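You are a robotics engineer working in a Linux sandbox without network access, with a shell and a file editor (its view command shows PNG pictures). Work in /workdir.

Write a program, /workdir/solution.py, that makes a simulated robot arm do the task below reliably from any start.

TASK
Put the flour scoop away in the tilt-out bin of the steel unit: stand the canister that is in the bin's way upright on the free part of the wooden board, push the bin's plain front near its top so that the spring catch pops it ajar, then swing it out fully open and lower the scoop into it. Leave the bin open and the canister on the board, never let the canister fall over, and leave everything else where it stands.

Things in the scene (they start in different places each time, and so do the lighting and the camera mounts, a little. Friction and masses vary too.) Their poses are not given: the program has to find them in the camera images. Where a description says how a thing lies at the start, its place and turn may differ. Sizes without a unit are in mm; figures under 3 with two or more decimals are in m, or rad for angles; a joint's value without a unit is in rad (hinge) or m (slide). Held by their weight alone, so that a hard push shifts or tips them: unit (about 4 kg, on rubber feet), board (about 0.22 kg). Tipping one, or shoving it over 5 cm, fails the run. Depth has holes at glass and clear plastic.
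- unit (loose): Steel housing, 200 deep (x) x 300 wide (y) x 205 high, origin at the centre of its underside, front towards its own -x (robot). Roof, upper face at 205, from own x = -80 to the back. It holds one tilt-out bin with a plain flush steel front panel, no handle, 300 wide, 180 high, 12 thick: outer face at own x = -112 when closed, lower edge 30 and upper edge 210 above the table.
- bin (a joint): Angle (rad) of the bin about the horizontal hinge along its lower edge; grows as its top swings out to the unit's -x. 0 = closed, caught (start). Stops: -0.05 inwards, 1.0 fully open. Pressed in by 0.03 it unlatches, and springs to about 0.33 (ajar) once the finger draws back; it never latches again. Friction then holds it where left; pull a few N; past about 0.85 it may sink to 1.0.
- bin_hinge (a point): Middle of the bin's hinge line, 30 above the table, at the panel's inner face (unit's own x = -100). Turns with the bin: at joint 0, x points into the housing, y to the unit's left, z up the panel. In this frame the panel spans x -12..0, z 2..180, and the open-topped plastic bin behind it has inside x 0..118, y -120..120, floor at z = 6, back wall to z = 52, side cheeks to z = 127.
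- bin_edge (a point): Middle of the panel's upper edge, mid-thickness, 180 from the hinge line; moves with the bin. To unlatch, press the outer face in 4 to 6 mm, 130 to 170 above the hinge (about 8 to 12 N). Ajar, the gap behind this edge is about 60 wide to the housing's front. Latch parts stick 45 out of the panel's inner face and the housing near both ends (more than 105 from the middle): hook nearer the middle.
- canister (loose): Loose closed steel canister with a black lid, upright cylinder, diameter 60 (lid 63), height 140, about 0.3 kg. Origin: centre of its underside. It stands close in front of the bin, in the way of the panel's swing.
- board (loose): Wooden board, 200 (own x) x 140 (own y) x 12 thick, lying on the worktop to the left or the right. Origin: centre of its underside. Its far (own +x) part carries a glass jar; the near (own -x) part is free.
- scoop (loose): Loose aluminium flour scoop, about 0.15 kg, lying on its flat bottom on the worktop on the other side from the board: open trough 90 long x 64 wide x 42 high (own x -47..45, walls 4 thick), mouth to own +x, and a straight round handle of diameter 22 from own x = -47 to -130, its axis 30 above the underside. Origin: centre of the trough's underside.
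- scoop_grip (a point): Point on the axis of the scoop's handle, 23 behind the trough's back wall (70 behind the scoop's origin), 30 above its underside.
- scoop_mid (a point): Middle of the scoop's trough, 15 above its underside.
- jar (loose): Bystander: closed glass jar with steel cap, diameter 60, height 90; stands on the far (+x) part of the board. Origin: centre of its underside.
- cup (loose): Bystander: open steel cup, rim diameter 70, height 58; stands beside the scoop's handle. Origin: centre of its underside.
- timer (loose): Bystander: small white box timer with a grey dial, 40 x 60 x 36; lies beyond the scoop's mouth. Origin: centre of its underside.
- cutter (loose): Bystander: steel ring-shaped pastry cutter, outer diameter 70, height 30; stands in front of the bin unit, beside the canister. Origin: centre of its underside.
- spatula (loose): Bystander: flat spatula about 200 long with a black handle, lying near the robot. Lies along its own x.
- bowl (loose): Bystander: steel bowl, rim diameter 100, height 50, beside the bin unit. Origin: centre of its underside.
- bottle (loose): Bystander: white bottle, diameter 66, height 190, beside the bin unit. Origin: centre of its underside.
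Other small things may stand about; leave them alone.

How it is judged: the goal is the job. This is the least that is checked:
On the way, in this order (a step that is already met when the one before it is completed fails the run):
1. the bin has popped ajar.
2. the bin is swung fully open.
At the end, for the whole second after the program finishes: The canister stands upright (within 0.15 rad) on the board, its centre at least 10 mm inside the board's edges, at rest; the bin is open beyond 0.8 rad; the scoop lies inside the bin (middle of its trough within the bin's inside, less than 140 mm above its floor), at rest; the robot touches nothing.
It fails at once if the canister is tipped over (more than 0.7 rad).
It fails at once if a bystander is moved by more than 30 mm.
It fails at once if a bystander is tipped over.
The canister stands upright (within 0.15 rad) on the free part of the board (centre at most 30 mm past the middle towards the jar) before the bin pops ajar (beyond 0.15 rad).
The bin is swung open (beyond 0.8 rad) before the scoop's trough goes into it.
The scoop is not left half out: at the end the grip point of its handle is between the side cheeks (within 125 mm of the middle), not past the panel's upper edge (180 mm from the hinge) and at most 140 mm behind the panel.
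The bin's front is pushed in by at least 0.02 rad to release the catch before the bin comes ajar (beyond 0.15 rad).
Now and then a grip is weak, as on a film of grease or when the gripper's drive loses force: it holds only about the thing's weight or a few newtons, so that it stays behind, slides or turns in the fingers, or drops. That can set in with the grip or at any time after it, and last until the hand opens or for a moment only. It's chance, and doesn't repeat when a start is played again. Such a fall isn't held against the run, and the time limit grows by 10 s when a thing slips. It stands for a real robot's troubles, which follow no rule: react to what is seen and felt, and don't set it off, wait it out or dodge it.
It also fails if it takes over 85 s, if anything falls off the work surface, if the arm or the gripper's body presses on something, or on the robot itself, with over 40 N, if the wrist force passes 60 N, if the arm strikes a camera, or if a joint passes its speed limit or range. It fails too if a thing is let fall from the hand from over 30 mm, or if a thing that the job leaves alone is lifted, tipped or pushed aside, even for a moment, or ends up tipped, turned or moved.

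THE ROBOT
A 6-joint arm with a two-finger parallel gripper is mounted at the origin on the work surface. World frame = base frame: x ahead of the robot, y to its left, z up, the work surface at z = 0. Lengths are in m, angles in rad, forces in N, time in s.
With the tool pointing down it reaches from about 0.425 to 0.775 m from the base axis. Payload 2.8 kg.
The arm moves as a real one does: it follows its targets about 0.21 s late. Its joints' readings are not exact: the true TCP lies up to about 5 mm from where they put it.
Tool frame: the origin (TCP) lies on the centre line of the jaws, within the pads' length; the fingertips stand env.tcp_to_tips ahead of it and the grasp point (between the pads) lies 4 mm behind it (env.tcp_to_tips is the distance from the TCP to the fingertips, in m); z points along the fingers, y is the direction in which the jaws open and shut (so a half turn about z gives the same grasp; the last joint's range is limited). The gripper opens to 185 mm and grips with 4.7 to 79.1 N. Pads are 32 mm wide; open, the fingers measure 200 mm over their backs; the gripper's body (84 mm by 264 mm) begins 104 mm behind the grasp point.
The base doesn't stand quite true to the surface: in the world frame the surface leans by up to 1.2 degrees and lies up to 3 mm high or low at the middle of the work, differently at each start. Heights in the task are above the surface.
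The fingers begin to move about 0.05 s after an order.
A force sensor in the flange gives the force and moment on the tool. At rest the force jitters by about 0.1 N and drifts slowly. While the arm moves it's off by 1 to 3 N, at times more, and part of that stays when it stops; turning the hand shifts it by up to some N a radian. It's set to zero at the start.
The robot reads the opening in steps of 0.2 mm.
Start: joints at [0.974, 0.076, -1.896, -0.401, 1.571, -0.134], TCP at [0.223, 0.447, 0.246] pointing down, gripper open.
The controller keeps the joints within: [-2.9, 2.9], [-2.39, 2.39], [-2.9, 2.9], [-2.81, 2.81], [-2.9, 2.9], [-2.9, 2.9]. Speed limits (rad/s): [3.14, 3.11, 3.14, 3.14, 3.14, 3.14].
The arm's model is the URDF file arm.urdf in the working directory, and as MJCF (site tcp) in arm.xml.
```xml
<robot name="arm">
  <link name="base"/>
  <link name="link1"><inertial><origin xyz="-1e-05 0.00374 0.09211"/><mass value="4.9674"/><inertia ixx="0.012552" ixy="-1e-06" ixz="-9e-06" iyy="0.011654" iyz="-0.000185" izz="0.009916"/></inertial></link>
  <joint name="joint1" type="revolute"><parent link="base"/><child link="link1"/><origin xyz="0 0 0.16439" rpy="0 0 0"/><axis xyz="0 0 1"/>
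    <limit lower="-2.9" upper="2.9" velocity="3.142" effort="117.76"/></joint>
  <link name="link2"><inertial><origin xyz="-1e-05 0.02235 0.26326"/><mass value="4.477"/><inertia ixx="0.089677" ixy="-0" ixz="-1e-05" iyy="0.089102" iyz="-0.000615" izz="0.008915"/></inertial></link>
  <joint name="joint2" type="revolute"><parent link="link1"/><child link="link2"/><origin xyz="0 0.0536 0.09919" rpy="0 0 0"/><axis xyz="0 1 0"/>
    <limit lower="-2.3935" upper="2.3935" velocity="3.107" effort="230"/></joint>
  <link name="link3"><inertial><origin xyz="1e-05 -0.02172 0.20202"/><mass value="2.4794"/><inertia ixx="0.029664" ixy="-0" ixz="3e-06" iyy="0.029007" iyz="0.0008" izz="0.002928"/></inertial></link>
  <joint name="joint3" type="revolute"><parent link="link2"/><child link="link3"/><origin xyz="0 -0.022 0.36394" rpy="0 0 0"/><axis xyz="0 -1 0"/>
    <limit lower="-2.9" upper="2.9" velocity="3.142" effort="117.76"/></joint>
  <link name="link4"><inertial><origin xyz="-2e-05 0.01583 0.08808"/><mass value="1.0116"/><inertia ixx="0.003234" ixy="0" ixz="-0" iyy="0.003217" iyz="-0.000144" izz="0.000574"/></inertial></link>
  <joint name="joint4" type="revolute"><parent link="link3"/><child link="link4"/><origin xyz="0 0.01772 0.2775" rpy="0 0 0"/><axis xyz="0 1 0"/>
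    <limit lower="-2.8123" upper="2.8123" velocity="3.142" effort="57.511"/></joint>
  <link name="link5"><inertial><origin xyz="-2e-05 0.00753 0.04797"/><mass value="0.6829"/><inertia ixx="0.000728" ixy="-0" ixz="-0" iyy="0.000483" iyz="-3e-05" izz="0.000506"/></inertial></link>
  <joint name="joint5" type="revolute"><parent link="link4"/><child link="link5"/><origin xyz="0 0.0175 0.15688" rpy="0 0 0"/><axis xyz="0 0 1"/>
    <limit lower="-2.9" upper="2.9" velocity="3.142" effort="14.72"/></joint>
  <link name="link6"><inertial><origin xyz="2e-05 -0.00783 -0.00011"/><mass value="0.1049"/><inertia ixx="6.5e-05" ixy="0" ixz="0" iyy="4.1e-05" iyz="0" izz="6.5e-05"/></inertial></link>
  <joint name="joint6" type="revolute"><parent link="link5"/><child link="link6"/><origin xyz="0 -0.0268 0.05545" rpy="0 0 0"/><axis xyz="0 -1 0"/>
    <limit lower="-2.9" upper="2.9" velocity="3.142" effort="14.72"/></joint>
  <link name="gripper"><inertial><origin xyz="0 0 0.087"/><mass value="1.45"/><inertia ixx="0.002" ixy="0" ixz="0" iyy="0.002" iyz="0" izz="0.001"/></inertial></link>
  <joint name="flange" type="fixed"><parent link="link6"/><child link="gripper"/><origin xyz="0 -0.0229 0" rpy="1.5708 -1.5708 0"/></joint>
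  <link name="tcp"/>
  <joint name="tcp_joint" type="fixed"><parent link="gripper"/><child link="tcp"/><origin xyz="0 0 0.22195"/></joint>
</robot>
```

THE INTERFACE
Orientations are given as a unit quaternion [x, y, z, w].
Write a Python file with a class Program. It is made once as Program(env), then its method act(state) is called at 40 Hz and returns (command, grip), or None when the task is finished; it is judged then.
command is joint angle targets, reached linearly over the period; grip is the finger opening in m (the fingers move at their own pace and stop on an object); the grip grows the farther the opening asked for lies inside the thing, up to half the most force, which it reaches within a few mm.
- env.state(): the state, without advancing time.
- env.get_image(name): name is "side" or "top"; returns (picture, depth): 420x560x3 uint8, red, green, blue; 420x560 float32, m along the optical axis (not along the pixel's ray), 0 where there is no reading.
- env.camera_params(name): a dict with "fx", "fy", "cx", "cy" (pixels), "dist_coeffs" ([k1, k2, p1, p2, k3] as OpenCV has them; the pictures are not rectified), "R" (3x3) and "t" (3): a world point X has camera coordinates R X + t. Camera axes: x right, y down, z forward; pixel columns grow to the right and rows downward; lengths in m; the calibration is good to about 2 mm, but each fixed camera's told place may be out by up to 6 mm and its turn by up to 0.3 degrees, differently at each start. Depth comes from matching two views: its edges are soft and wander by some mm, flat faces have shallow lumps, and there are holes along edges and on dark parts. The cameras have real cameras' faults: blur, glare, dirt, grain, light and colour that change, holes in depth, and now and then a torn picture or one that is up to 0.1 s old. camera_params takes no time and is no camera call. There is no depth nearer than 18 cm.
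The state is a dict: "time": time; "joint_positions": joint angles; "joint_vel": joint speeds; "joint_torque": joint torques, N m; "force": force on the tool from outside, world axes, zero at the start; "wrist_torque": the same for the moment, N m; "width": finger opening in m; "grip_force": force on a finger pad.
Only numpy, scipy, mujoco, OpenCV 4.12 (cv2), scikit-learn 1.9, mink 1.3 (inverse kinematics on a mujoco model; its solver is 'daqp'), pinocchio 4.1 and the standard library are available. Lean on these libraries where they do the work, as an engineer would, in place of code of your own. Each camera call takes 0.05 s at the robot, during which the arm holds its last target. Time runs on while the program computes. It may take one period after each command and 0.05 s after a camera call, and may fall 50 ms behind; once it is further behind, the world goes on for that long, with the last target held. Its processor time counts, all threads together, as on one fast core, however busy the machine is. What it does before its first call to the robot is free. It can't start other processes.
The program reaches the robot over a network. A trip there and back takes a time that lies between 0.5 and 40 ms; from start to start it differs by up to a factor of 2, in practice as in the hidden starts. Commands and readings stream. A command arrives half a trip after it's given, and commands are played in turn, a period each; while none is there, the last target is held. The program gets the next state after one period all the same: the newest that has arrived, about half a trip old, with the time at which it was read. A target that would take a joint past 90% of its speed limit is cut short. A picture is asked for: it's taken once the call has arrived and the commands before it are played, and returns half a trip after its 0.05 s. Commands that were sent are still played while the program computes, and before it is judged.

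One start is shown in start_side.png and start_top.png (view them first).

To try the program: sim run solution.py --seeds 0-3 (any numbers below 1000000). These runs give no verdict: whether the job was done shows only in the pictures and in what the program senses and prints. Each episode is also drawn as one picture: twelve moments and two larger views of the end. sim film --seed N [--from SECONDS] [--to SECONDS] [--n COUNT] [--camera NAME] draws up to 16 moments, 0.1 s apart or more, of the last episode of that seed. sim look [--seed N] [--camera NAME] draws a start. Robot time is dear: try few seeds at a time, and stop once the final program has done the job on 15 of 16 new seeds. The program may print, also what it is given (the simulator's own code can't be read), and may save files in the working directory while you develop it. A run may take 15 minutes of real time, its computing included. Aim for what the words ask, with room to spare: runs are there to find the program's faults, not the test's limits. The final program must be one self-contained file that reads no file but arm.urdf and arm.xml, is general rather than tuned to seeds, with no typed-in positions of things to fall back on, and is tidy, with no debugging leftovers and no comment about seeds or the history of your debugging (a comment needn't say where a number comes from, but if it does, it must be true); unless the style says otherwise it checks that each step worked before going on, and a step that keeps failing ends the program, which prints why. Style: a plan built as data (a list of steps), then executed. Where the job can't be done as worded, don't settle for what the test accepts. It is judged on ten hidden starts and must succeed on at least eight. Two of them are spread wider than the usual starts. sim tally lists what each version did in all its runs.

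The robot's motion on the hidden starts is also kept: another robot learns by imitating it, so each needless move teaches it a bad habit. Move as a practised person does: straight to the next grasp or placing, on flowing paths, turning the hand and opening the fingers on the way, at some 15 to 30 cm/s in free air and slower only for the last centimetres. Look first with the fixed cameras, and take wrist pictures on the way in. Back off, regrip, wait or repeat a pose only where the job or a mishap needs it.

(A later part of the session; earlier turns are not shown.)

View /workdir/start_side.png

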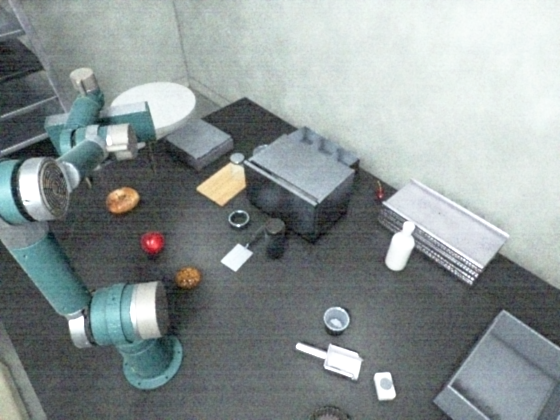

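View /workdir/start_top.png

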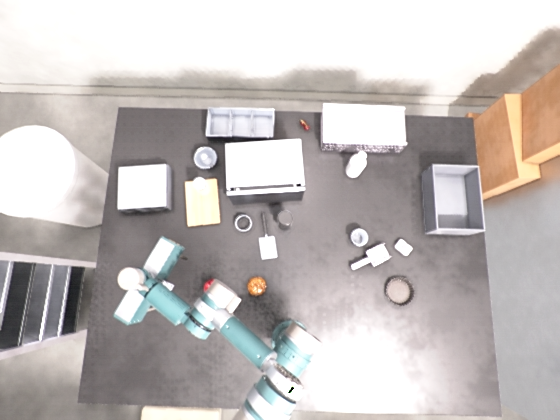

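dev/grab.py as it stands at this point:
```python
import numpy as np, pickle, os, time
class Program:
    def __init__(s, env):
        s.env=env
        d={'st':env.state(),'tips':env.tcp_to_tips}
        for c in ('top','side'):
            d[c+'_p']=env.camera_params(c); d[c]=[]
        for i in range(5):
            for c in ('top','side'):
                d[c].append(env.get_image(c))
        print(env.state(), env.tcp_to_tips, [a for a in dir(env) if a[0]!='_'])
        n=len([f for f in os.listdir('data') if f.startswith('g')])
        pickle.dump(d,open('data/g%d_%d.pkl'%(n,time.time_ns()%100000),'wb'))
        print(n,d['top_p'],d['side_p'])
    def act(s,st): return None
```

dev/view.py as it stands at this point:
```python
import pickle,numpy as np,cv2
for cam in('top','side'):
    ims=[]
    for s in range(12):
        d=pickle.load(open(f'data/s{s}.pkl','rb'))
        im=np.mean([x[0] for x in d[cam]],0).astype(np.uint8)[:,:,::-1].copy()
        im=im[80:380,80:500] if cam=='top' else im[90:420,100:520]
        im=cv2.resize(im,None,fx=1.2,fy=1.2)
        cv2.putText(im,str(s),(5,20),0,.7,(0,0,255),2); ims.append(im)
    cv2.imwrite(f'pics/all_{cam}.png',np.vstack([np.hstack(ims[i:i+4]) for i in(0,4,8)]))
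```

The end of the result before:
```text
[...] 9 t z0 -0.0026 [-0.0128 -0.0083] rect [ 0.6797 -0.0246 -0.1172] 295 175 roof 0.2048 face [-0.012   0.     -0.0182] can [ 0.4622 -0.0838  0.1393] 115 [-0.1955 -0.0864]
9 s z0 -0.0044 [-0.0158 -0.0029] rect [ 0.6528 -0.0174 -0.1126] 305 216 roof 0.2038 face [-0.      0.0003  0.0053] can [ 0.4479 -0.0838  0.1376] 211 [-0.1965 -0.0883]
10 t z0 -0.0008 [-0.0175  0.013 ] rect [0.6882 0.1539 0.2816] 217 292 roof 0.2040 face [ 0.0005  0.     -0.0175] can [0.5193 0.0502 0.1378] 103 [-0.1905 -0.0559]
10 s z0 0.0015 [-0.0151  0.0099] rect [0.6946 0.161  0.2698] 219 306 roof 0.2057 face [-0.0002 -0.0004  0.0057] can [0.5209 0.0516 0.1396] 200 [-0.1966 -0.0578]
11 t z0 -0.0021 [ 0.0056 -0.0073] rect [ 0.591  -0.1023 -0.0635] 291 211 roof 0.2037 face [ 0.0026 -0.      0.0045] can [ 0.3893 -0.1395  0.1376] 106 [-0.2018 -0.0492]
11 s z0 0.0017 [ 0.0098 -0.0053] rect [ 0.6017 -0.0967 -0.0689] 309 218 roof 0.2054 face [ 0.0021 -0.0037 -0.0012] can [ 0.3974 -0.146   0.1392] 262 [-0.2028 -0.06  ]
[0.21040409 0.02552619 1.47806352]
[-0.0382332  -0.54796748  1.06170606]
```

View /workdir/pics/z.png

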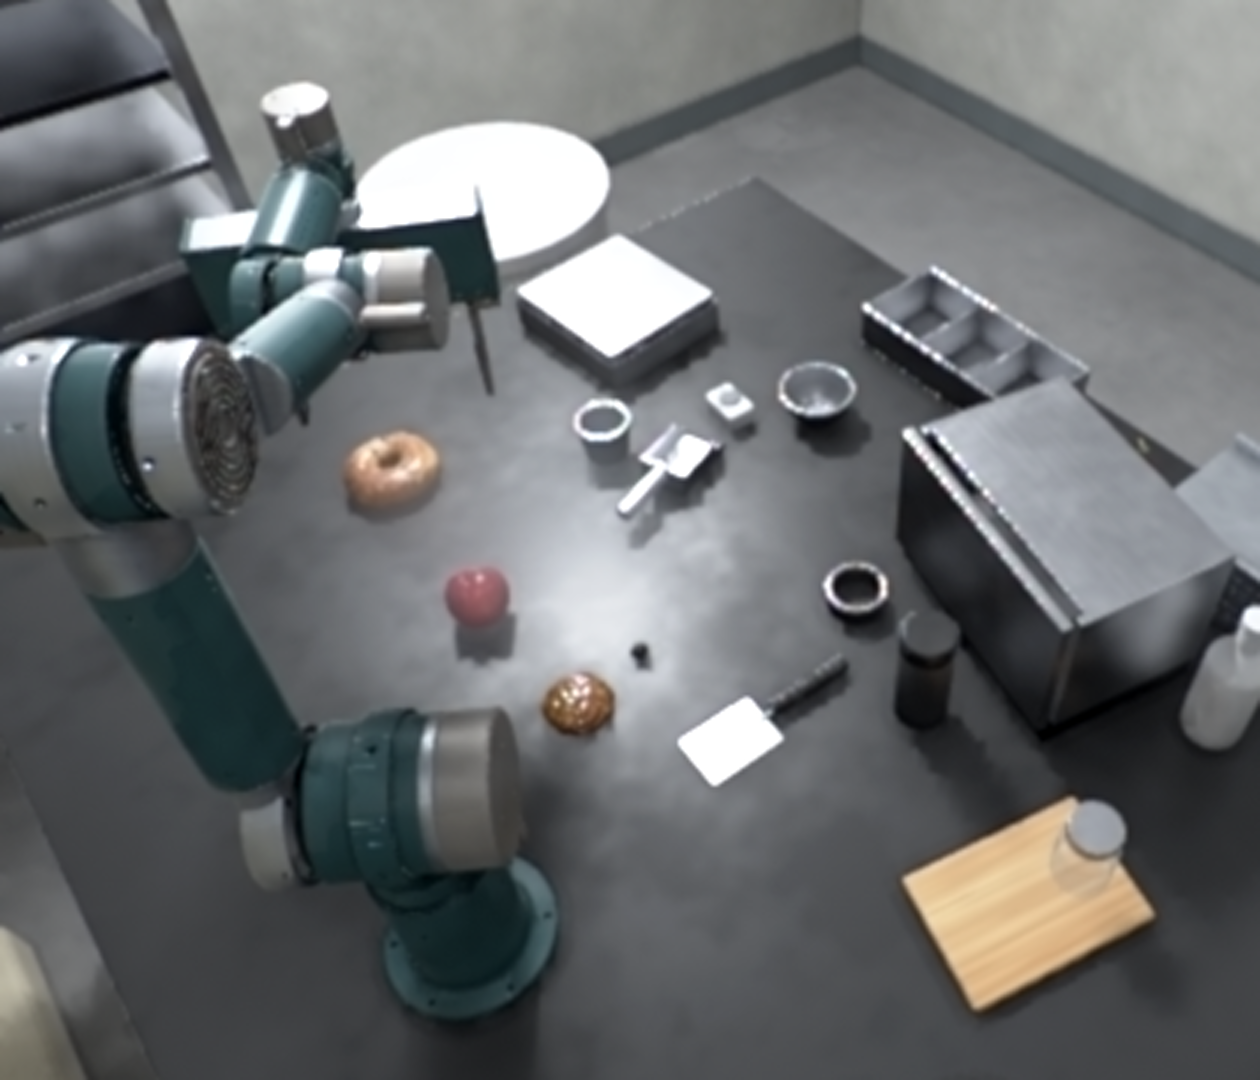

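```bash
cd /workdir; cat > dev/grab.py <<'E'
import numpy as np, pickle, time
class Program:
    def __init__(s, env):
        d={'st':env.state(),'tips':env.tcp_to_tips}
        for c in ('top','side'):
            d[c+'_p']=env.camera_params(c); d[c]=[]
        for i in range(3):
            for c in ('top','side'):
                d[c].append(env.get_image(c))
        n='data/g%d.pkl'%time.time_ns()
        pickle.dump(d,open(n,'wb')); print(n)
    def act(s,st): return None
E
sim run dev/grab.py --seeds 12-47 > /tmp/o; python3 - <<'E'
import re,os
for s,f in re.findall(r'seed (\d+):.*?(data/g\d+.pkl)',open('/tmp/o').read(),re.S): os.rename(f,f'data/s{s}.pkl')
import mujoco,numpy as np
m=mujoco.MjModel.from_xml_path('arm.xml');d=mujoco.MjData(m)
d.qpos[:]=[0,0.076,-1.896,-0.401,1.571,0];mujoco.mj_kinematics(m,d);print(d.site_xpos,d.site_xmat.reshape(3,3).round(2),d.xpos.round(3))
d.qpos[5]=.5;mujoco.mj_kinematics(m,d);print(d.site_xmat.reshape(3,3).round(2))
E
ls data | wc -l
```

```text
[[0.49537166 0.06687614 0.24640505]] [[ 1. -0. -0.]
 [-0. -1.  0.]
 [-0. -0. -1.]] [[0.    0.    0.   ]
 [0.    0.    0.164]
 [0.    0.054 0.264]
 [0.028 0.032 0.626]
 [0.283 0.049 0.518]
 [0.44  0.067 0.518]
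 [0.495 0.067 0.491]
 [0.495 0.067 0.468]]
[[ 0.88 -0.48 -0.  ]
 [-0.48 -0.88  0.  ]
 [-0.   -0.   -1.  ]]
48
```

```bash
cd /workdir; cat > dev/a_head.py <<'E'
"""Put the flour scoop away in the tilt-out bin of the steel unit.

The job is the list PLAN at the end of this file; Program works through it and
checks each step. Things are found in the depth images of the two fixed cameras,
and every contact is ended by the wrist force.

All positions are in the table frame: the base frame, levelled so that the work
surface is z = 0. A hand pose is [x, y, z, yaw, lean, roll], see hand_rotation.
"""
from collections import deque
from dataclasses import dataclass
from itertools import product
from typing import Callable

import cv2
import mink
import mujoco
import numpy as np
from scipy import ndimage
from scipy.optimize import least_squares
from scipy.spatial.transform import Rotation

DT = 0.025

# Sizes from the task description, each in the thing's own frame.
UNIT_FRONT, UNIT_BACK, UNIT_HALF_WIDTH, ROOF_HEIGHT = -0.112, 0.100, 0.150, 0.205
HINGE = np.array([-0.100, 0.0, 0.030])
PANEL_HEIGHT, PANEL_THICKNESS, BIN_FLOOR = 0.180, 0.012, 0.006
BIN_AJAR, BIN_OPEN = 0.33, 1.0
CANISTER_RADIUS, CANISTER_HEIGHT = 0.0315, 0.140
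BOARD_HALF, BOARD_THICKNESS = np.array([0.100, 0.070]), 0.012
JAR_RADIUS, JAR_HEIGHT = 0.030, 0.090
SCOOP_MOUTH, SCOOP_HEEL, SCOOP_END = 0.045, -0.047, -0.130
TROUGH_HALF_WIDTH, TROUGH_HEIGHT, TROUGH_WALL = 0.032, 0.042, 0.004
HANDLE_RADIUS, HANDLE_HEIGHT = 0.011, 0.030
PAD_HALF_WIDTH, FINGER_THICKNESS = 0.016, 0.0075
BODY_HALF, BODY_BEHIND_TCP = np.array([0.042, 0.132]), 0.108

# The part of the work surface that is mapped, and the map's cell size.
MAP_MIN, MAP_MAX, CELL = np.array([0.10, -0.72]), np.array([0.98, 0.72]), 0.004
MAP_SHAPE = tuple(np.round((MAP_MAX - MAP_MIN) / CELL).astype(int))
MAP_MIDDLE = (MAP_MIN + MAP_MAX) / 2
MAP_CEILING = 0.228  # anything higher is the robot


class StepFailed(Exception):
    """A step did not have its effect; it may be tried again."""


# ------------------------------------------------------------------ geometry

def wrap(angle):
    return (angle + np.pi) % (2 * np.pi) - np.pi


def rot(axis, angle):
    return Rotation.from_euler(axis, angle).as_matrix()


def to_own(place, points):
    """Table frame to the own frame of a thing standing at place = (x, y, yaw)."""
    return (np.asarray(points) - [place[0], place[1], 0]) @ rot("z", place[2])


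def from_own(place, points):
    return np.asarray(points) @ rot("z", place[2]).T + [place[0], place[1], 0]


def from_bin(unit, angle, points):
    """Frame of the bin's hinge, at this bin angle, to the table frame."""
    return from_own(unit, np.asarray(points) @ rot("y", -angle).T + HINGE)


def to_bin(unit, angle, points):
    return (to_own(unit, points) - HINGE) @ rot("y", -angle)


def hand_rotation(pose):
    """Tool axes for a pose (or an array of poses).

    With all angles zero the fingers point down and the jaws open along y. Yaw turns
    the hand about the vertical, lean tips the fingers forwards, roll tips them to the left.
    """
    angles = np.asarray(pose)[..., 3:] * [1, -1, 1] + [0, 0, np.pi]
    return Rotation.from_euler("ZYX", angles).as_matrix()


def lattice(xs, ys, zs):
    return np.array(list(product(xs, ys, zs)), float)


def box_distance(points, low, high):
    """Signed distance from points to an axis-aligned box."""
    out = np.maximum(np.subtract(low, points), np.subtract(points, high))
    return np.linalg.norm(np.maximum(out, 0), axis=-1) + np.minimum(out.max(-1), 0)


E
cat > dev/b_perc.py <<'E'
# ---------------------------------------------------------------- perception

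class Camera:
    """A fixed depth camera that gives points in the table frame."""

    def __init__(self, env, name):
        self.env, self.name = env, name
        params = env.camera_params(name)
        matrix = np.array([[params["fx"], 0, params["cx"]], [0, params["fy"], params["cy"]], [0, 0, 1]])
        pixels = np.dstack(np.meshgrid(np.arange(560.0), np.arange(420.0))).reshape(-1, 1, 2)
        normalised = cv2.undistortPoints(pixels, matrix, np.asarray(params["dist_coeffs"]))[:, 0]
        rotation = np.asarray(params["R"])
        self.origin = -rotation.T @ params["t"]
        rays = np.c_[normalised, np.ones(len(normalised))] @ rotation
        self.used = np.zeros(len(rays), bool)
        for height in (0.0, MAP_CEILING):
            self.used |= on_map(self.origin + rays * ((height - self.origin[2]) / rays[:, 2:]))
        self.rays = rays[self.used]

    def depth(self, frames):
        return np.median([self.env.get_image(self.name)[1].ravel()[self.used] for _ in range(frames)], axis=0)

    def level(self, depth):
        """Fit the work surface, make it z = 0 and return it as (x slope, y slope, height)."""
        points = (self.origin + self.rays * depth[:, None])[::5]
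        points = points[on_map(points)]
        design = np.c_[points[:, :2] - MAP_MIDDLE, np.ones(len(points))]
        plane = np.zeros(3)
        for band in (0.03, 0.015, 0.008, 0.005, 0.004):
            near = np.abs(points[:, 2] - design @ plane) < band
            plane = np.linalg.lstsq(design[near], points[near, 2], rcond=None)[0]
        rotation, offset = table_in_base(plane)
        self.rays, self.origin = self.rays @ rotation, (self.origin - offset) @ rotation
        return plane

    def points(self, depth):
        """The points on the map, without the raised arm and the smeared depth round it."""
        points = self.origin + self.rays * depth[:, None]
        arm = np.zeros(len(self.used), np.uint8)
        arm[self.used] = (depth > 0) & (points[:, 2] > MAP_CEILING)
        arm = cv2.dilate(arm.reshape(420, 560), np.ones((7, 7), np.uint8)).ravel()[self.used]
        return points[(depth > 0) & (arm == 0) & on_map(points) & (points[:, 2] > -0.02)]


def table_in_base(plane):
    """Rotation and offset that take table coordinates to base coordinates."""
    rotation = Rotation.from_rotvec([plane[1], -plane[0], 0]).as_matrix()
    return rotation, np.r_[MAP_MIDDLE, plane[2]] - rotation @ np.r_[MAP_MIDDLE, 0]


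def on_map(points):
    x, y = points[:, 0], points[:, 1]
    return (x > MAP_MIN[0]) & (x < MAP_MAX[0]) & (y > MAP_MIN[1]) & (y < MAP_MAX[1])


def cells(points):
    index = ((points[..., :2] - MAP_MIN) / CELL).astype(int)
    return np.clip(index[..., 0], 0, MAP_SHAPE[0] - 1), np.clip(index[..., 1], 0, MAP_SHAPE[1] - 1)


def height_map(points):
    """The highest point in each cell; NaN where nothing was seen."""
    heights = np.full(MAP_SHAPE, -1.0)
    np.maximum.at(heights, cells(points), points[:, 2])
    heights = np.where(heights > -1, heights, cv2.dilate(heights, np.ones((3, 3), np.uint8)))
    return np.where(heights > -1, heights, np.nan).astype(np.float32)


def level_evidence(heights, level, tolerance):
    """+1 where the map is at this level, -1 where it is lower, else 0."""
    return (np.abs(heights - level) < tolerance).astype(np.float32) - (heights < level - tolerance)


def best_match(layers, template, reach, yaws, allowed=None):
    """Slide and turn a template over the map; return the best place and its score.

    template(x, y) gives one weight array per layer, for own coordinates within reach.
    Only places on the mask `allowed` count.
    """
    allowed = np.ones(MAP_SHAPE, bool) if allowed is None else allowed
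    if not allowed.any():
        return np.zeros(3), -np.inf
    half = int(reach / CELL)
    rows, columns = ndimage.find_objects(allowed.astype(np.uint8))[0]
    layers = [np.pad(layer, half)[rows.start:rows.stop + 2 * half, columns.start:columns.stop + 2 * half]
              for layer in layers]
    gx, gy = np.mgrid[-half:half + 1, -half:half + 1] * CELL
    best = np.zeros(3), -np.inf
    for yaw in yaws:
        cos, sin = np.cos(yaw), np.sin(yaw)
        weights = template(cos * gx + sin * gy, cos * gy - sin * gx)
        score = sum(cv2.matchTemplate(layer, weight.astype(np.float32), cv2.TM_CCORR)
                    for layer, weight in zip(layers, weights))
        score[~allowed[rows, columns]] = -np.inf
        peak = np.unravel_index(np.argmax(score), score.shape)
        if score[peak] > best[1]:
            cell = np.add(peak, [rows.start, columns.start])
            best = np.r_[MAP_MIN + (cell + 0.5) * CELL, yaw], score[peak]
    return best


def around(xy, radius):
    """Mask of the map's cells within radius of xy."""
    i, j = np.ogrid[:MAP_SHAPE[0], :MAP_SHAPE[1]]
    return np.hypot(MAP_MIN[0] + (i + 0.5) * CELL - xy[0], MAP_MIN[1] + (j + 0.5) * CELL - xy[1]) < radius


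def outline_template(inside):
    """Template for a flat shape, given as inside(x, y, margin); a full match scores 1."""
    def template(x, y):
        shape, rim = inside(x, y, 0.0), inside(x, y, 0.016)
        weights = 2.0 * shape - rim
        return [weights / rim.sum()]
    return template


def rectangle(low, high):
    return outline_template(lambda x, y, m: (x > low[0] - m) & (x < high[0] + m) & (y > low[1] - m) & (y < high[1] + m))


def find_unit(heights):
    """Rough place of the closed unit, from its roof."""
    template = rectangle((UNIT_FRONT, -UNIT_HALF_WIDTH), (UNIT_BACK, UNIT_HALF_WIDTH))
    evidence = level_evidence(heights, ROOF_HEIGHT, 0.012)
    middle = MAP_MIN + CELL * np.median(np.argwhere(evidence > 0), axis=0) if (evidence > 0).any() else MAP_MIDDLE
    place, score = best_match([evidence], template, 0.21, np.arange(-0.75, 0.76, 0.05), around(middle, 0.08))
    if score < 0.4:
        raise StepFailed("the unit is not to be seen")
    return place


def fit_unit(points, place):
    """Refine the unit's place in one camera's points: the roof's outline, and the faces if seen well."""
    points = points[np.hypot(*(points[:, :2] - place[:2]).T) < 0.21]
    low, high = np.array([UNIT_FRONT, -UNIT_HALF_WIDTH]), np.array([UNIT_BACK, UNIT_HALF_WIDTH])
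    for _ in range(2):
        own = to_own(place, points)
        edge = box_distance(own[:, :2], low, high)
        rim = points[(np.abs(edge) < 0.02) & (own[:, 2] > ROOF_HEIGHT - 0.009)]
        walls = points[(np.abs(edge) < 0.012) & (own[:, 2] > 0.065) & (own[:, 2] < 0.18)][::3]

        def residuals(p):
            return np.r_[np.maximum(box_distance(to_own(p, rim)[:, :2], low, high) + 0.008, 0),
                         box_distance(to_own(p, walls)[:, :2], low, high)]
        place = least_squares(residuals, place, loss="soft_l1", f_scale=0.004, max_nfev=8).x
    return place


def find_disc(heights, level, radius, allowed):
    """Centre of a round lid at this level, or None."""
    template = outline_template(lambda x, y, margin: np.hypot(x, y) < radius + margin)
    place, score = best_match([level_evidence(heights, level, 0.009)], template, radius + 0.02, [0.0], allowed)
    return place[:2] if score > 0.5 else None


def fit_disc(points, centre, level, radius):
    """Mean of the lid's points in one camera; None if too little of the lid is seen."""
    lid = points[np.abs(points[:, 2] - level) < 0.008, :2]
    lid = lid[np.hypot(*(lid - centre).T) < radius + 0.018]
    if len(lid) < 40 or np.sqrt(np.linalg.eigvalsh(np.cov(lid.T))[0]) < 0.42 * radius:
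        return None
    return lid.mean(0)


def find_board(heights):
    """Places of the board (own +x towards the jar) and of the jar on it."""
    evidence = level_evidence(cv2.medianBlur(np.nan_to_num(heights, nan=1.0), 3), BOARD_THICKNESS + 0.002, 0.007)
    cover = cv2.blur(evidence, (25, 25))
    middle = MAP_MIN + CELL * np.array(np.unravel_index(np.argmax(cover), MAP_SHAPE))
    board, score = best_match([evidence], rectangle(-BOARD_HALF, BOARD_HALF), 0.145,
                              np.arange(-np.pi / 2, np.pi / 2, 0.05), around(middle, 0.08))
    jar = find_disc(heights, BOARD_THICKNESS + JAR_HEIGHT, JAR_RADIUS, around(board, 0.11))
    if score < 0.35 or jar is None:
        raise StepFailed("the board with the jar is not to be seen")
    if to_own(board, np.r_[jar, 0])[0] < 0:
        board[2] = wrap(board[2] + np.pi)
    return board, jar


@dataclass
class Scoop:
    """A scoop lying on the table. The place is that of the trough's origin, brought onto the handle's axis."""
    place: np.ndarray
    quarter_turns: int = 0  # about the handle: 0 on its bottom, 1 or 3 on a side, 2 upside down

    @property
    def axis_height(self):
        return (HANDLE_HEIGHT, TROUGH_HALF_WIDTH, TROUGH_HEIGHT - HANDLE_HEIGHT, TROUGH_HALF_WIDTH)[self.quarter_turns]

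    def boxes(self):
        """The trough's bottom, sides and back wall as (low, high) corners."""
        w, t, z0, z1 = TROUGH_HALF_WIDTH, TROUGH_WALL, -HANDLE_HEIGHT, TROUGH_HEIGHT - HANDLE_HEIGHT
        corners = np.array([[[SCOOP_HEEL, -w, z0], [SCOOP_MOUTH, w, z0 + t]],
                            [[SCOOP_HEEL, -w, z0], [SCOOP_MOUTH, t - w, z1]],
                            [[SCOOP_HEEL, w - t, z0], [SCOOP_MOUTH, w, z1]],
                            [[SCOOP_HEEL, -w, z0], [SCOOP_HEEL + t, w, z1]]])
        return np.sort(corners @ rot("x", self.quarter_turns * np.pi / 2).T + [0, 0, self.axis_height], axis=1)

    def top(self, x, y):
        """Height of the scoop as a depth camera sees it, with its walls widened by blur."""
        heights = np.where((x > SCOOP_END) & (x < SCOOP_HEEL) & (np.abs(y) < HANDLE_RADIUS + 0.002),
                           self.axis_height + 0.007, 0.0)
        for low, high in self.boxes():
            inside = (x > low[0] - 0.004) & (x < high[0] + 0.004) & (y > low[1] - 0.004) & (y < high[1] + 0.004)
            thin = min(high[:2] - low[:2]) < 0.01
            heights = np.maximum(heights, inside * high[2] * (0.7 if thin else 1.0))
        return heights

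    def distance(self, own):
        """Distance from points in the scoop's own frame to its surface."""
        along = np.maximum(np.maximum(SCOOP_END - own[:, 0], own[:, 0] - SCOOP_HEEL), 0)
        across = np.hypot(own[:, 1], own[:, 2] - self.axis_height) - HANDLE_RADIUS
        return np.min([np.hypot(along, across)] + [np.abs(box_distance(own, *box)) for box in self.boxes()], axis=0)


def find_scoop(points, allowed, attitudes=(0,)):
    """The scoop with the best match, among these numbers of quarter turns; None if none matches."""
    heights = height_map(points)
    seen = np.isfinite(heights).astype(np.float32)
    heights = np.clip(np.nan_to_num(heights) - 0.002, 0, 0.09)
    layers = [heights, heights ** 2, seen]
    middle = (SCOOP_END + SCOOP_MOUTH) / 2
    best_score, scoop = 0.3, None
    for turns in attitudes:
        model = Scoop(np.zeros(3), turns)

        def template(x, y):
            """The share of the model's squared height that the map explains."""
            top = cv2.GaussianBlur(model.top(x + middle, y), (3, 3), 0)
            mask = cv2.dilate((top > 0).astype(np.uint8), np.ones((5, 5), np.uint8))
            return np.array([2 * top, -1.0 * mask]) / (top ** 2).sum()
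        place, score = best_match(layers[:2], template, 0.115, np.arange(-np.pi, np.pi, np.pi / 18), allowed)
        if score > best_score:
            model.place = np.r_[from_own(place, [-middle, 0, 0])[:2], place[2]]
            best_score, scoop = score, model
    if scoop is None:
        return None
    points = points[points[:, 2] > 0.018]
    points = points[np.hypot(*(points[:, :2] - scoop.place[:2]).T) < 0.16]
    points = points[scoop.distance(to_own(scoop.place, points)) < 0.014]
    scoop.place = least_squares(lambda p: scoop.distance(to_own(p, points)), scoop.place,
                                loss="soft_l1", f_scale=0.003, x_scale=[1, 1, 15], max_nfev=12).x
    scoop.score = best_score
    return scoop


E
cat > dev/t_perc.py <<'E'
import sys,pickle,time
exec(open('dev/a_head.py').read()+open('dev/b_perc.py').read())
cv2.setNumThreads(1)
np.set_printoptions(precision=3,suppress=True,linewidth=200)
class Env:
    tcp_to_tips=.008
    def __init__(s,n): s.d=pickle.load(open(f'data/s{n}.pkl','rb'));s.i=0
    def camera_params(s,c): return s.d[c+'_p']
    def get_image(s,c): s.i+=1; return s.d[c][s.i%3]
    def state(s): return s.d['st']
ims=[]
for n in range(48):
    e=Env(n);cams=[Camera(e,c) for c in('top','side')]
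    t=time.process_time()
    dep=[c.depth(3) for c in cams];pl=[c.level(d) for c,d in zip(cams,dep)];cl=[c.points(d) for c,d in zip(cams,dep)]
    H=height_map(np.vstack(cl));u=find_unit(H);us=[fit_unit(p,u) for p in cl]
    can=find_disc(H,.14,CANISTER_RADIUS,around(from_own(u,[-.2,0,0]),.16));cs=[fit_disc(p,can,.14,CANISTER_RADIUS) for p in cl]
    du=us[0]-us[1];dc=cs[0]-cs[1];sh=np.r_[(du[:2]+dc)/2,0]/2
    P=np.vstack([cl[0]-sh,cl[1]+sh]);H=height_map(P);u=np.mean(us,0)
    t1=time.process_time()
    b,j=find_board(H);t2=time.process_time()
    al=around((0,0),.85)&~around((0,0),.3)
    sc=find_scoop(P,al);t3=time.process_time()
    g=from_own(sc.place,[-.08,0,0])
    print(n,'u',u,du*1e3,dc*1e3,'b',b,to_own(b,np.r_[j,0])[:2],'sc',sc.place,'%.2f r%.2f'%(sc.score,np.hypot(*g[:2])),to_own(u,g)[:2],'t %.2f %.2f %.2f'%(t1-t,t2-t1,t3-t2))
    im=cv2.applyColorMap((np.sqrt(np.clip(np.nan_to_num(H)/.25,0,1))*255).astype(np.uint8),cv2.COLORMAP_TURBO)
    def poly(pl,pts): 
        q=(from_own(pl,np.c_[pts,np.zeros(len(pts))])[:,:2]-MAP_MIN)/CELL-.5
        cv2.polylines(im,[(q[:,::-1]*16).astype(np.int32)],True,(255,255,255),1,cv2.LINE_AA,4)
    poly(u,[[-.112,-.15],[.1,-.15],[.1,.15],[-.112,.15]]);poly(b,[[-.1,-.07],[.1,-.07],[.1,.07],[-.1,.07]])
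    poly(sc.place,[[.045,.032],[-.047,.032],[-.047,0],[-.13,0],[-.047,0],[-.047,-.032],[.045,-.032]])
    im=im[::-1,::-1][20:190,25:-25].copy();cv2.putText(im,str(n),(3,15),0,.5,(255,255,255));ims.append(im)
cv2.imwrite('pics/perc.png',np.vstack([np.hstack(ims[i:i+6]) for i in range(0,48,6)]))
E
OMP_NUM_THREADS=1 OPENBLAS_NUM_THREADS=1 python3 dev/t_perc.py
```

View /workdir/pics/perc.png

```text
Traceback (most recent call last):
  File "/workdir/dev/t_perc.py", line 18, in <module>
    du=us[0]-us[1];dc=cs[0]-cs[1];sh=np.r_[(du[:2]+dc)/2,0]/2
                      ~~~~~^~~~~~
TypeError: unsupported operand type(s) for -: 'NoneType' and 'NoneType'
```

```text
The path /workdir/pics/perc.png does not exist. Please provide a valid path.
```

```bash
cd /workdir; sed -i 's/< 0.42 \* radius/< 0.36 * radius/' dev/b_perc.py; OMP_NUM_THREADS=1 OPENBLAS_NUM_THREADS=1 python3 dev/t_perc.py
```

View /workdir/pics/perc.png

```text
0 u [0.719 0.119 0.139] [ 2.175  1.305 10.725] [4.558 3.755] b [ 0.562 -0.386  0.229] [0.063 0.022] sc [ 0.421  0.389 -2.036] 0.66 r0.65 [-0.212  0.375] t 0.08 0.04 0.05
1 u [0.658 0.126 0.27 ] [-1.39  11.626  3.32 ] [-2.213 12.652] b [ 0.462 -0.33  -0.021] [ 0.064 -0.011] sc [0.462 0.415 1.944] 0.76 r0.60 [-0.104  0.252] t 0.07 0.04 0.06
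2 u [ 0.696 -0.092 -0.247] [-3.601 -2.188  5.996] [-2.177  2.174] b [ 0.422 -0.318 -0.271] [ 0.058 -0.   ] sc [0.526 0.372 0.328] 0.78 r0.57 [-0.346  0.364] t 0.07 0.04 0.05
3 u [ 0.621  0.08  -0.185] [-5.268 -3.731 -5.487] [-0.392 -0.147] b [ 0.59  -0.286 -0.021] [ 0.057 -0.027] sc [0.51  0.337 0.186] 0.67 r0.54 [-0.231  0.203] t 0.07 0.04 0.06
Traceback (most recent call last):
  File "/workdir/dev/t_perc.py", line 18, in <module>
    du=us[0]-us[1];dc=cs[0]-cs[1];sh=np.r_[(du[:2]+dc)/2,0]/2
                      ~~~~~^~~~~~
TypeError: unsupported operand type(s) for -: 'NoneType' and 'float'
```

```text
The path /workdir/pics/perc.png does not exist. Please provide a valid path.
```

```bash
cd /workdir; sed -i 's/^    du=us\[0\]-us\[1\];/    for k in(0,1):\n        if cs[k] is None:\n            p=cl[k];p=p[(np.hypot(*(p[:,:2]-can).T)<.05)\&(abs(p[:,2]-.14)<.008)];print("NONE",n,k,len(p),np.sqrt(np.linalg.eigvalsh(np.cov(p[:,:2].T))));cs[k]=cs[1-k]\n&/' dev/t_perc.py; OMP_NUM_THREADS=1 OPENBLAS_NUM_THREADS=1 python3 dev/t_perc.py
```

View /workdir/pics/perc.png

```text
0 u [0.719 0.119 0.139] [ 2.175  1.305 10.725] [4.558 3.755] b [ 0.562 -0.386  0.229] [0.063 0.022] sc [ 0.421  0.389 -2.036] 0.66 r0.65 [-0.212  0.375] t 0.07 0.04 0.05
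1 u [0.658 0.126 0.27 ] [-1.39  11.626  3.32 ] [-2.213 12.652] b [ 0.462 -0.33  -0.021] [ 0.064 -0.011] sc [0.462 0.415 1.944] 0.76 r0.60 [-0.104  0.252] t 0.07 0.04 0.06
2 u [ 0.696 -0.092 -0.247] [-3.601 -2.188  5.996] [-2.177  2.174] b [ 0.422 -0.318 -0.271] [ 0.058 -0.   ] sc [0.526 0.372 0.328] 0.78 r0.57 [-0.346  0.364] t 0.07 0.04 0.05
3 u [ 0.621  0.08  -0.185] [-5.268 -3.731 -5.487] [-0.392 -0.147] b [ 0.59  -0.286 -0.021] [ 0.057 -0.027] sc [0.51  0.337 0.186] 0.67 r0.54 [-0.231  0.203] t 0.07 0.04 0.06
NONE 4 0 107 [0.01  0.014]
4 u [0.682 0.008 0.033] [ 0.335  1.243 -3.394] [0. 0.] b [ 0.498 -0.29   0.029] [ 0.064 -0.018] sc [0.582 0.254 0.158] 0.75 r0.56 [-0.172  0.239] t 0.07 0.04 0.05
5 u [ 0.703  0.09  -0.215] [-0.525 -0.66  -7.213] [7.212 6.96 ] b [0.394 0.35  0.079] [0.065 0.015] sc [ 0.532 -0.275  1.44 ] 0.80 r0.63 [-0.082 -0.472] t 0.07 0.04 0.06
6 u [ 0.686  0.086 -0.211] [ 0.734 -3.345 10.751] [3.493 1.152] b [ 0.598 -0.246  0.279] [ 0.055 -0.024] sc [0.43  0.338 0.93 ] 0.71 r0.47 [-0.336  0.121] t 0.07 0.04 0.06
7 u [ 0.733  0.041 -0.161] [ 2.966 -3.547  6.4  ] [ 2.489 -3.084] b [ 0.414 -0.382  0.229] [ 0.054 -0.017] sc [ 0.404  0.387 -0.092] 0.66 r0.51 [-0.46   0.284] t 0.07 0.04 0.05
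NONE 8 0 98 [0.011 0.013]
8 u [0.654 0.073 0.173] [-0.804  1.005  2.438] [0. 0.] b [ 0.498  0.342 -0.121] [ 0.07  -0.016] sc [ 0.488 -0.321 -2.605] 0.80 r0.62 [-0.156 -0.332] t 0.07 0.04 0.06
9 u [ 0.656 -0.02  -0.107] [10.728 -3.771  2.383] [13.749  0.003] b [ 0.418  0.386 -0.121] [0.064 0.004] sc [ 0.475 -0.363 -0.379] 0.83 r0.52 [-0.22  -0.339] t 0.08 0.04 0.06
10 u [0.69  0.156 0.272] [-6.181 -5.002  4.233] [-0.445 -1.028] b [0.454 0.386 0.279] [0.058 0.013] sc [ 0.501 -0.427  0.656] 0.83 r0.65 [-0.413 -0.541] t 0.08 0.04 0.06
11 u [ 0.597 -0.102 -0.067] [-9.651 -1.927  4.511] [-7.893  5.634] b [ 0.442 -0.378 -0.071] [0.06  0.008] sc [0.452 0.319 0.405] 0.69 r0.48 [-0.244  0.374] t 0.07 0.04 0.05
12 u [0.727 0.148 0.182] [ 5.415  2.651 -2.926] [6.016 9.798] b [0.526 0.426 0.179] [0.063 0.013] sc [ 0.531 -0.271  2.659] 0.70 r0.68 [-0.206 -0.425] t 0.07 0.04 0.06
NONE 13 0 114 [0.011 0.014]
13 u [0.669 0.124 0.03 ] [ 9.481  7.599 -6.91 ] [0. 0.] b [ 0.598 -0.326 -0.221] [ 0.064 -0.01 ] sc [0.425 0.383 0.708] 0.76 r0.49 [-0.299  0.216] t 0.07 0.04 0.06
NONE 14 0 117 [0.011 0.015]
14 u [ 0.679 -0.017 -0.22 ] [ 0.549  6.496 13.91 ] [0. 0.] b [ 0.418  0.314 -0.021] [ 0.064 -0.015] sc [ 0.543 -0.232 -3.105] 0.83 r0.66 [-0.008 -0.219] t 0.07 0.04 0.06
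NONE 15 0 102 [0.011 0.014]
15 u [ 0.703 -0.04  -0.285] [1.479 4.203 0.066] [0. 0.] b [0.574 0.294 0.179] [ 0.054 -0.014] sc [ 0.542 -0.408  1.438] 0.80 r0.72 [-0.038 -0.477] t 0.07 0.04 0.06
NONE 16 0 105 [0.011 0.013]
16 u [ 0.626  0.105 -0.089] [-7.286  1.217  1.942] [0. 0.] b [ 0.486 -0.282  0.179] [ 0.068 -0.004] sc [0.42  0.432 0.018] 0.65 r0.55 [-0.313  0.299] t 0.08 0.04 0.05
17 u [ 0.724 -0.026 -0.027] [-10.307   3.973  -3.142] [-9.025 12.071] b [ 0.446 -0.398  0.129] [ 0.068 -0.001] sc [ 0.518  0.372 -0.361] 0.65 r0.60 [-0.293  0.419] t 0.07 0.04 0.06
18 u [ 0.62  -0.121 -0.294] [ 1.329 -2.392  8.512] [5.29  1.493] b [0.514 0.334 0.029] [ 0.06  -0.002] sc [ 0.455 -0.308  2.544] 0.72 r0.63 [-0.027 -0.251] t 0.07 0.04 0.07
19 u [ 0.726  0.048 -0.255] [1.04  5.797 8.686] [ 1.45  10.658] b [0.394 0.45  0.029] [ 0.055 -0.022] sc [ 0.365 -0.218 -2.719] 0.71 r0.48 [-0.22  -0.299] t 0.07 0.04 0.06
20 u [ 0.668 -0.117  0.019] [-2.136 -2.833 17.104] [-1.92   4.876] b [0.458 0.35  0.329] [0.059 0.001] sc [ 0.525 -0.389  2.853] 0.75 r0.73 [-0.073 -0.294] t 0.07 0.04 0.06
21 u [ 0.636 -0.098  0.018] [13.701  8.597  4.433] [16.642 14.878] b [ 0.454 -0.35  -0.021] [ 0.064 -0.019] sc [ 0.456  0.411 -0.414] 0.62 r0.59 [-0.244  0.546] t 0.07 0.04 0.05
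22 u [ 0.665  0.118 -0.055] [ 1.029  1.846 -8.844] [0.911 6.494] b [0.478 0.418 0.079] [ 0.067 -0.013] sc [ 0.572 -0.408 -0.518] 0.69 r0.62 [-0.135 -0.495] t 0.08 0.04 0.05
23 u [0.605 0.095 0.075] [  6.368  -5.468 -22.681] [5.926 4.052] b [ 0.55  -0.278 -0.121] [0.06  0.007] sc [ 0.378  0.446 -2.363] 0.61 r0.66 [-0.139  0.418] t 0.07 0.04 0.05
24 u [ 0.672 -0.047  0.012] [-4.933 10.925 -0.169] [-4.915 14.984] b [ 0.418 -0.282 -0.271] [ 0.063 -0.003] sc [0.587 0.351 1.975] 0.58 r0.68 [-0.05   0.326] t 0.07 0.04 0.05
NONE 25 0 101 [0.011 0.013]
25 u [ 0.716  0.088 -0.131] [-6.495  0.462 -4.556] [0. 0.] b [ 0.454 -0.35  -0.271] [ 0.066 -0.015] sc [ 0.405  0.368 -1.42 ] 0.71 r0.60 [-0.368  0.314] t 0.07 0.04 0.05
26 u [ 0.61   0.052 -0.23 ] [-5.325  2.074 -2.093] [-2.699  5.691] b [0.374 0.366 0.129] [ 0.06  -0.004] sc [ 0.594 -0.329  0.764] 0.75 r0.66 [ 0.028 -0.442] t 0.07 0.04 0.06
27 u [0.727 0.017 0.106] [ 9.531 -2.564 -7.071] [10.475  0.37 ] b [ 0.398 -0.426  0.229] [ 0.055 -0.009] sc [0.465 0.341 0.982] 0.73 r0.50 [-0.277  0.288] t 0.07 0.04 0.05
NONE 28 0 85 [0.01  0.014]
28 u [ 0.684 -0.083 -0.106] [ 1.538  3.346 15.626] [0. 0.] b [0.474 0.318 0.229] [ 0.064 -0.007] sc [ 0.438 -0.312  2.068] 0.81 r0.61 [-0.175 -0.319] t 0.07 0.04 0.06
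NONE 29 0 112 [0.011 0.014]
29 u [ 0.683 -0.047  0.089] [ 4.338 -2.881 -2.982] [0. 0.] b [ 0.57   0.258 -0.271] [ 0.058 -0.   ] sc [ 0.565 -0.432  0.811] 0.72 r0.71 [-0.212 -0.426] t 0.07 0.04 0.06
NONE 30 0 118 [0.011 0.014]
30 u [ 0.682 -0.017 -0.064] [-6.43  -4.125 -1.588] [0. 0.] b [0.598 0.366 0.029] [0.06  0.006] sc [ 0.495 -0.425 -0.618] 0.72 r0.57 [-0.229 -0.377] t 0.07 0.04 0.06
NONE 31 0 121 [0.011 0.014]
31 u [ 0.636  0.02  -0.048] [13.528  5.49   6.488] [0. 0.] b [ 0.462  0.45  -0.121] [ 0.07  -0.016] sc [ 0.576 -0.316  0.478] 0.78 r0.62 [-0.113 -0.379] t 0.08 0.04 0.06
32 u [ 0.707  0.118 -0.11 ] [-0.05   7.265  5.363] [ 0.913 11.004] b [0.45  0.398 0.129] [0.063 0.016] sc [ 0.524 -0.329  0.958] 0.73 r0.62 [-0.172 -0.535] t 0.07 0.04 0.06
33 u [ 0.62  -0.042 -0.153] [ 0.581  2.956 -6.046] [2.534 9.433] b [ 0.546 -0.358 -0.021] [ 0.06  -0.023] sc [0.507 0.304 0.935] 0.70 r0.52 [-0.202  0.254] t 0.07 0.04 0.05
34 u [0.683 0.144 0.114] [-0.64   0.335 12.829] [ 0.892 -0.943] b [ 0.438 -0.326 -0.221] [0.06  0.005] sc [0.587 0.394 0.767] 0.64 r0.63 [-0.13   0.211] t 0.07 0.04 0.05
35 u [0.711 0.066 0.081] [2.807 1.289 0.56 ] [ 5.151 10.494] b [0.478 0.334 0.179] [ 0.065 -0.02 ] sc [ 0.415 -0.404 -2.573] 0.76 r0.60 [-0.262 -0.407] t 0.07 0.04 0.05
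36 u [ 0.692  0.042 -0.065] [-0.035 -0.634 -6.99 ] [0.456 3.234] b [ 0.574 -0.282  0.229] [0.067 0.005] sc [0.503 0.357 0.246] 0.66 r0.54 [-0.286  0.277] t 0.07 0.04 0.06
37 u [ 0.738  0.023 -0.11 ] [6.277 3.967 1.951] [9.439 7.218] b [ 0.55  -0.338  0.179] [ 0.058 -0.019] sc [0.46  0.462 1.746] 0.73 r0.61 [-0.302  0.329] t 0.08 0.04 0.05
38 u [ 0.742 -0.037 -0.152] [ 7.759  2.169 -8.206] [10.366  4.08 ] b [ 0.57  -0.31   0.279] [ 0.061 -0.005] sc [ 0.366  0.317 -2.789] 0.75 r0.56 [-0.355  0.332] t 0.07 0.04 0.06
39 u [ 0.687 -0.069 -0.111] [-5.979 -0.281 14.338] [-1.635  4.487] b [ 0.402  0.298 -0.171] [ 0.066 -0.009] sc [ 0.559 -0.268 -3.163] 0.56 r0.69 [-0.025 -0.205] t 0.08 0.04 0.06
40 u [ 0.605 -0.035  0.271] [-14.545  -5.984  17.89 ] [-7.422  0.127] b [ 0.446 -0.362  0.079] [0.06  0.003] sc [0.603 0.345 0.665] 0.72 r0.62 [0.026 0.336] t 0.07 0.04 0.05
41 u [0.64  0.054 0.198] [ -2.426   8.732 -11.275] [ 0.146 10.717] b [0.43  0.322 0.079] [ 0.056 -0.   ] sc [ 0.424 -0.221  1.437] 0.84 r0.51 [-0.293 -0.302] t 0.08 0.04 0.06
42 u [ 0.706  0.003 -0.063] [ -1.726 -10.332  -2.041] [-1.891 -6.102] b [ 0.546  0.31  -0.171] [0.06  0.002] sc [ 0.507 -0.292 -2.389] 0.75 r0.61 [-0.125 -0.248] t 0.08 0.04 0.06
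NONE 43 0 116 [0.011 0.014]
43 u [0.637 0.11  0.018] [-10.464   8.629  -9.027] [0. 0.] b [ 0.538 -0.382 -0.121] [ 0.057 -0.005] sc [0.448 0.469 0.302] 0.71 r0.58 [-0.259  0.34 ] t 0.08 0.04 0.06
44 u [ 0.627  0.045 -0.042] [ 6.452  5.084 15.604] [12.019  8.241] b [0.61  0.31  0.029] [0.052 0.002] sc [ 0.46  -0.331  1.161] 0.78 r0.59 [-0.18  -0.457] t 0.07 0.04 0.06
45 u [ 0.636  0.071 -0.029] [  8.744 -11.611   7.368] [ 9.96  -9.613] b [ 0.422  0.35  -0.021] [0.055 0.025] sc [ 0.545 -0.377  0.039] 0.76 r0.60 [-0.158 -0.456] t 0.08 0.04 0.06
NONE 46 0 123 [0.011 0.015]
46 u [ 0.682 -0.049  0.006] [-1.408 -7.809  6.467] [0. 0.] b [0.522 0.29  0.029] [0.057 0.026] sc [ 0.358 -0.233  3.074] 0.72 r0.50 [-0.246 -0.187] t 0.07 0.04 0.06
47 u [ 0.667 -0.02  -0.287] [2.509 4.097 8.788] [5.859 7.406] b [ 0.554 -0.45   0.079] [0.06  0.003] sc [0.468 0.397 2.006] 0.62 r0.60 [-0.256  0.284] t 0.07 0.04 0.06
```

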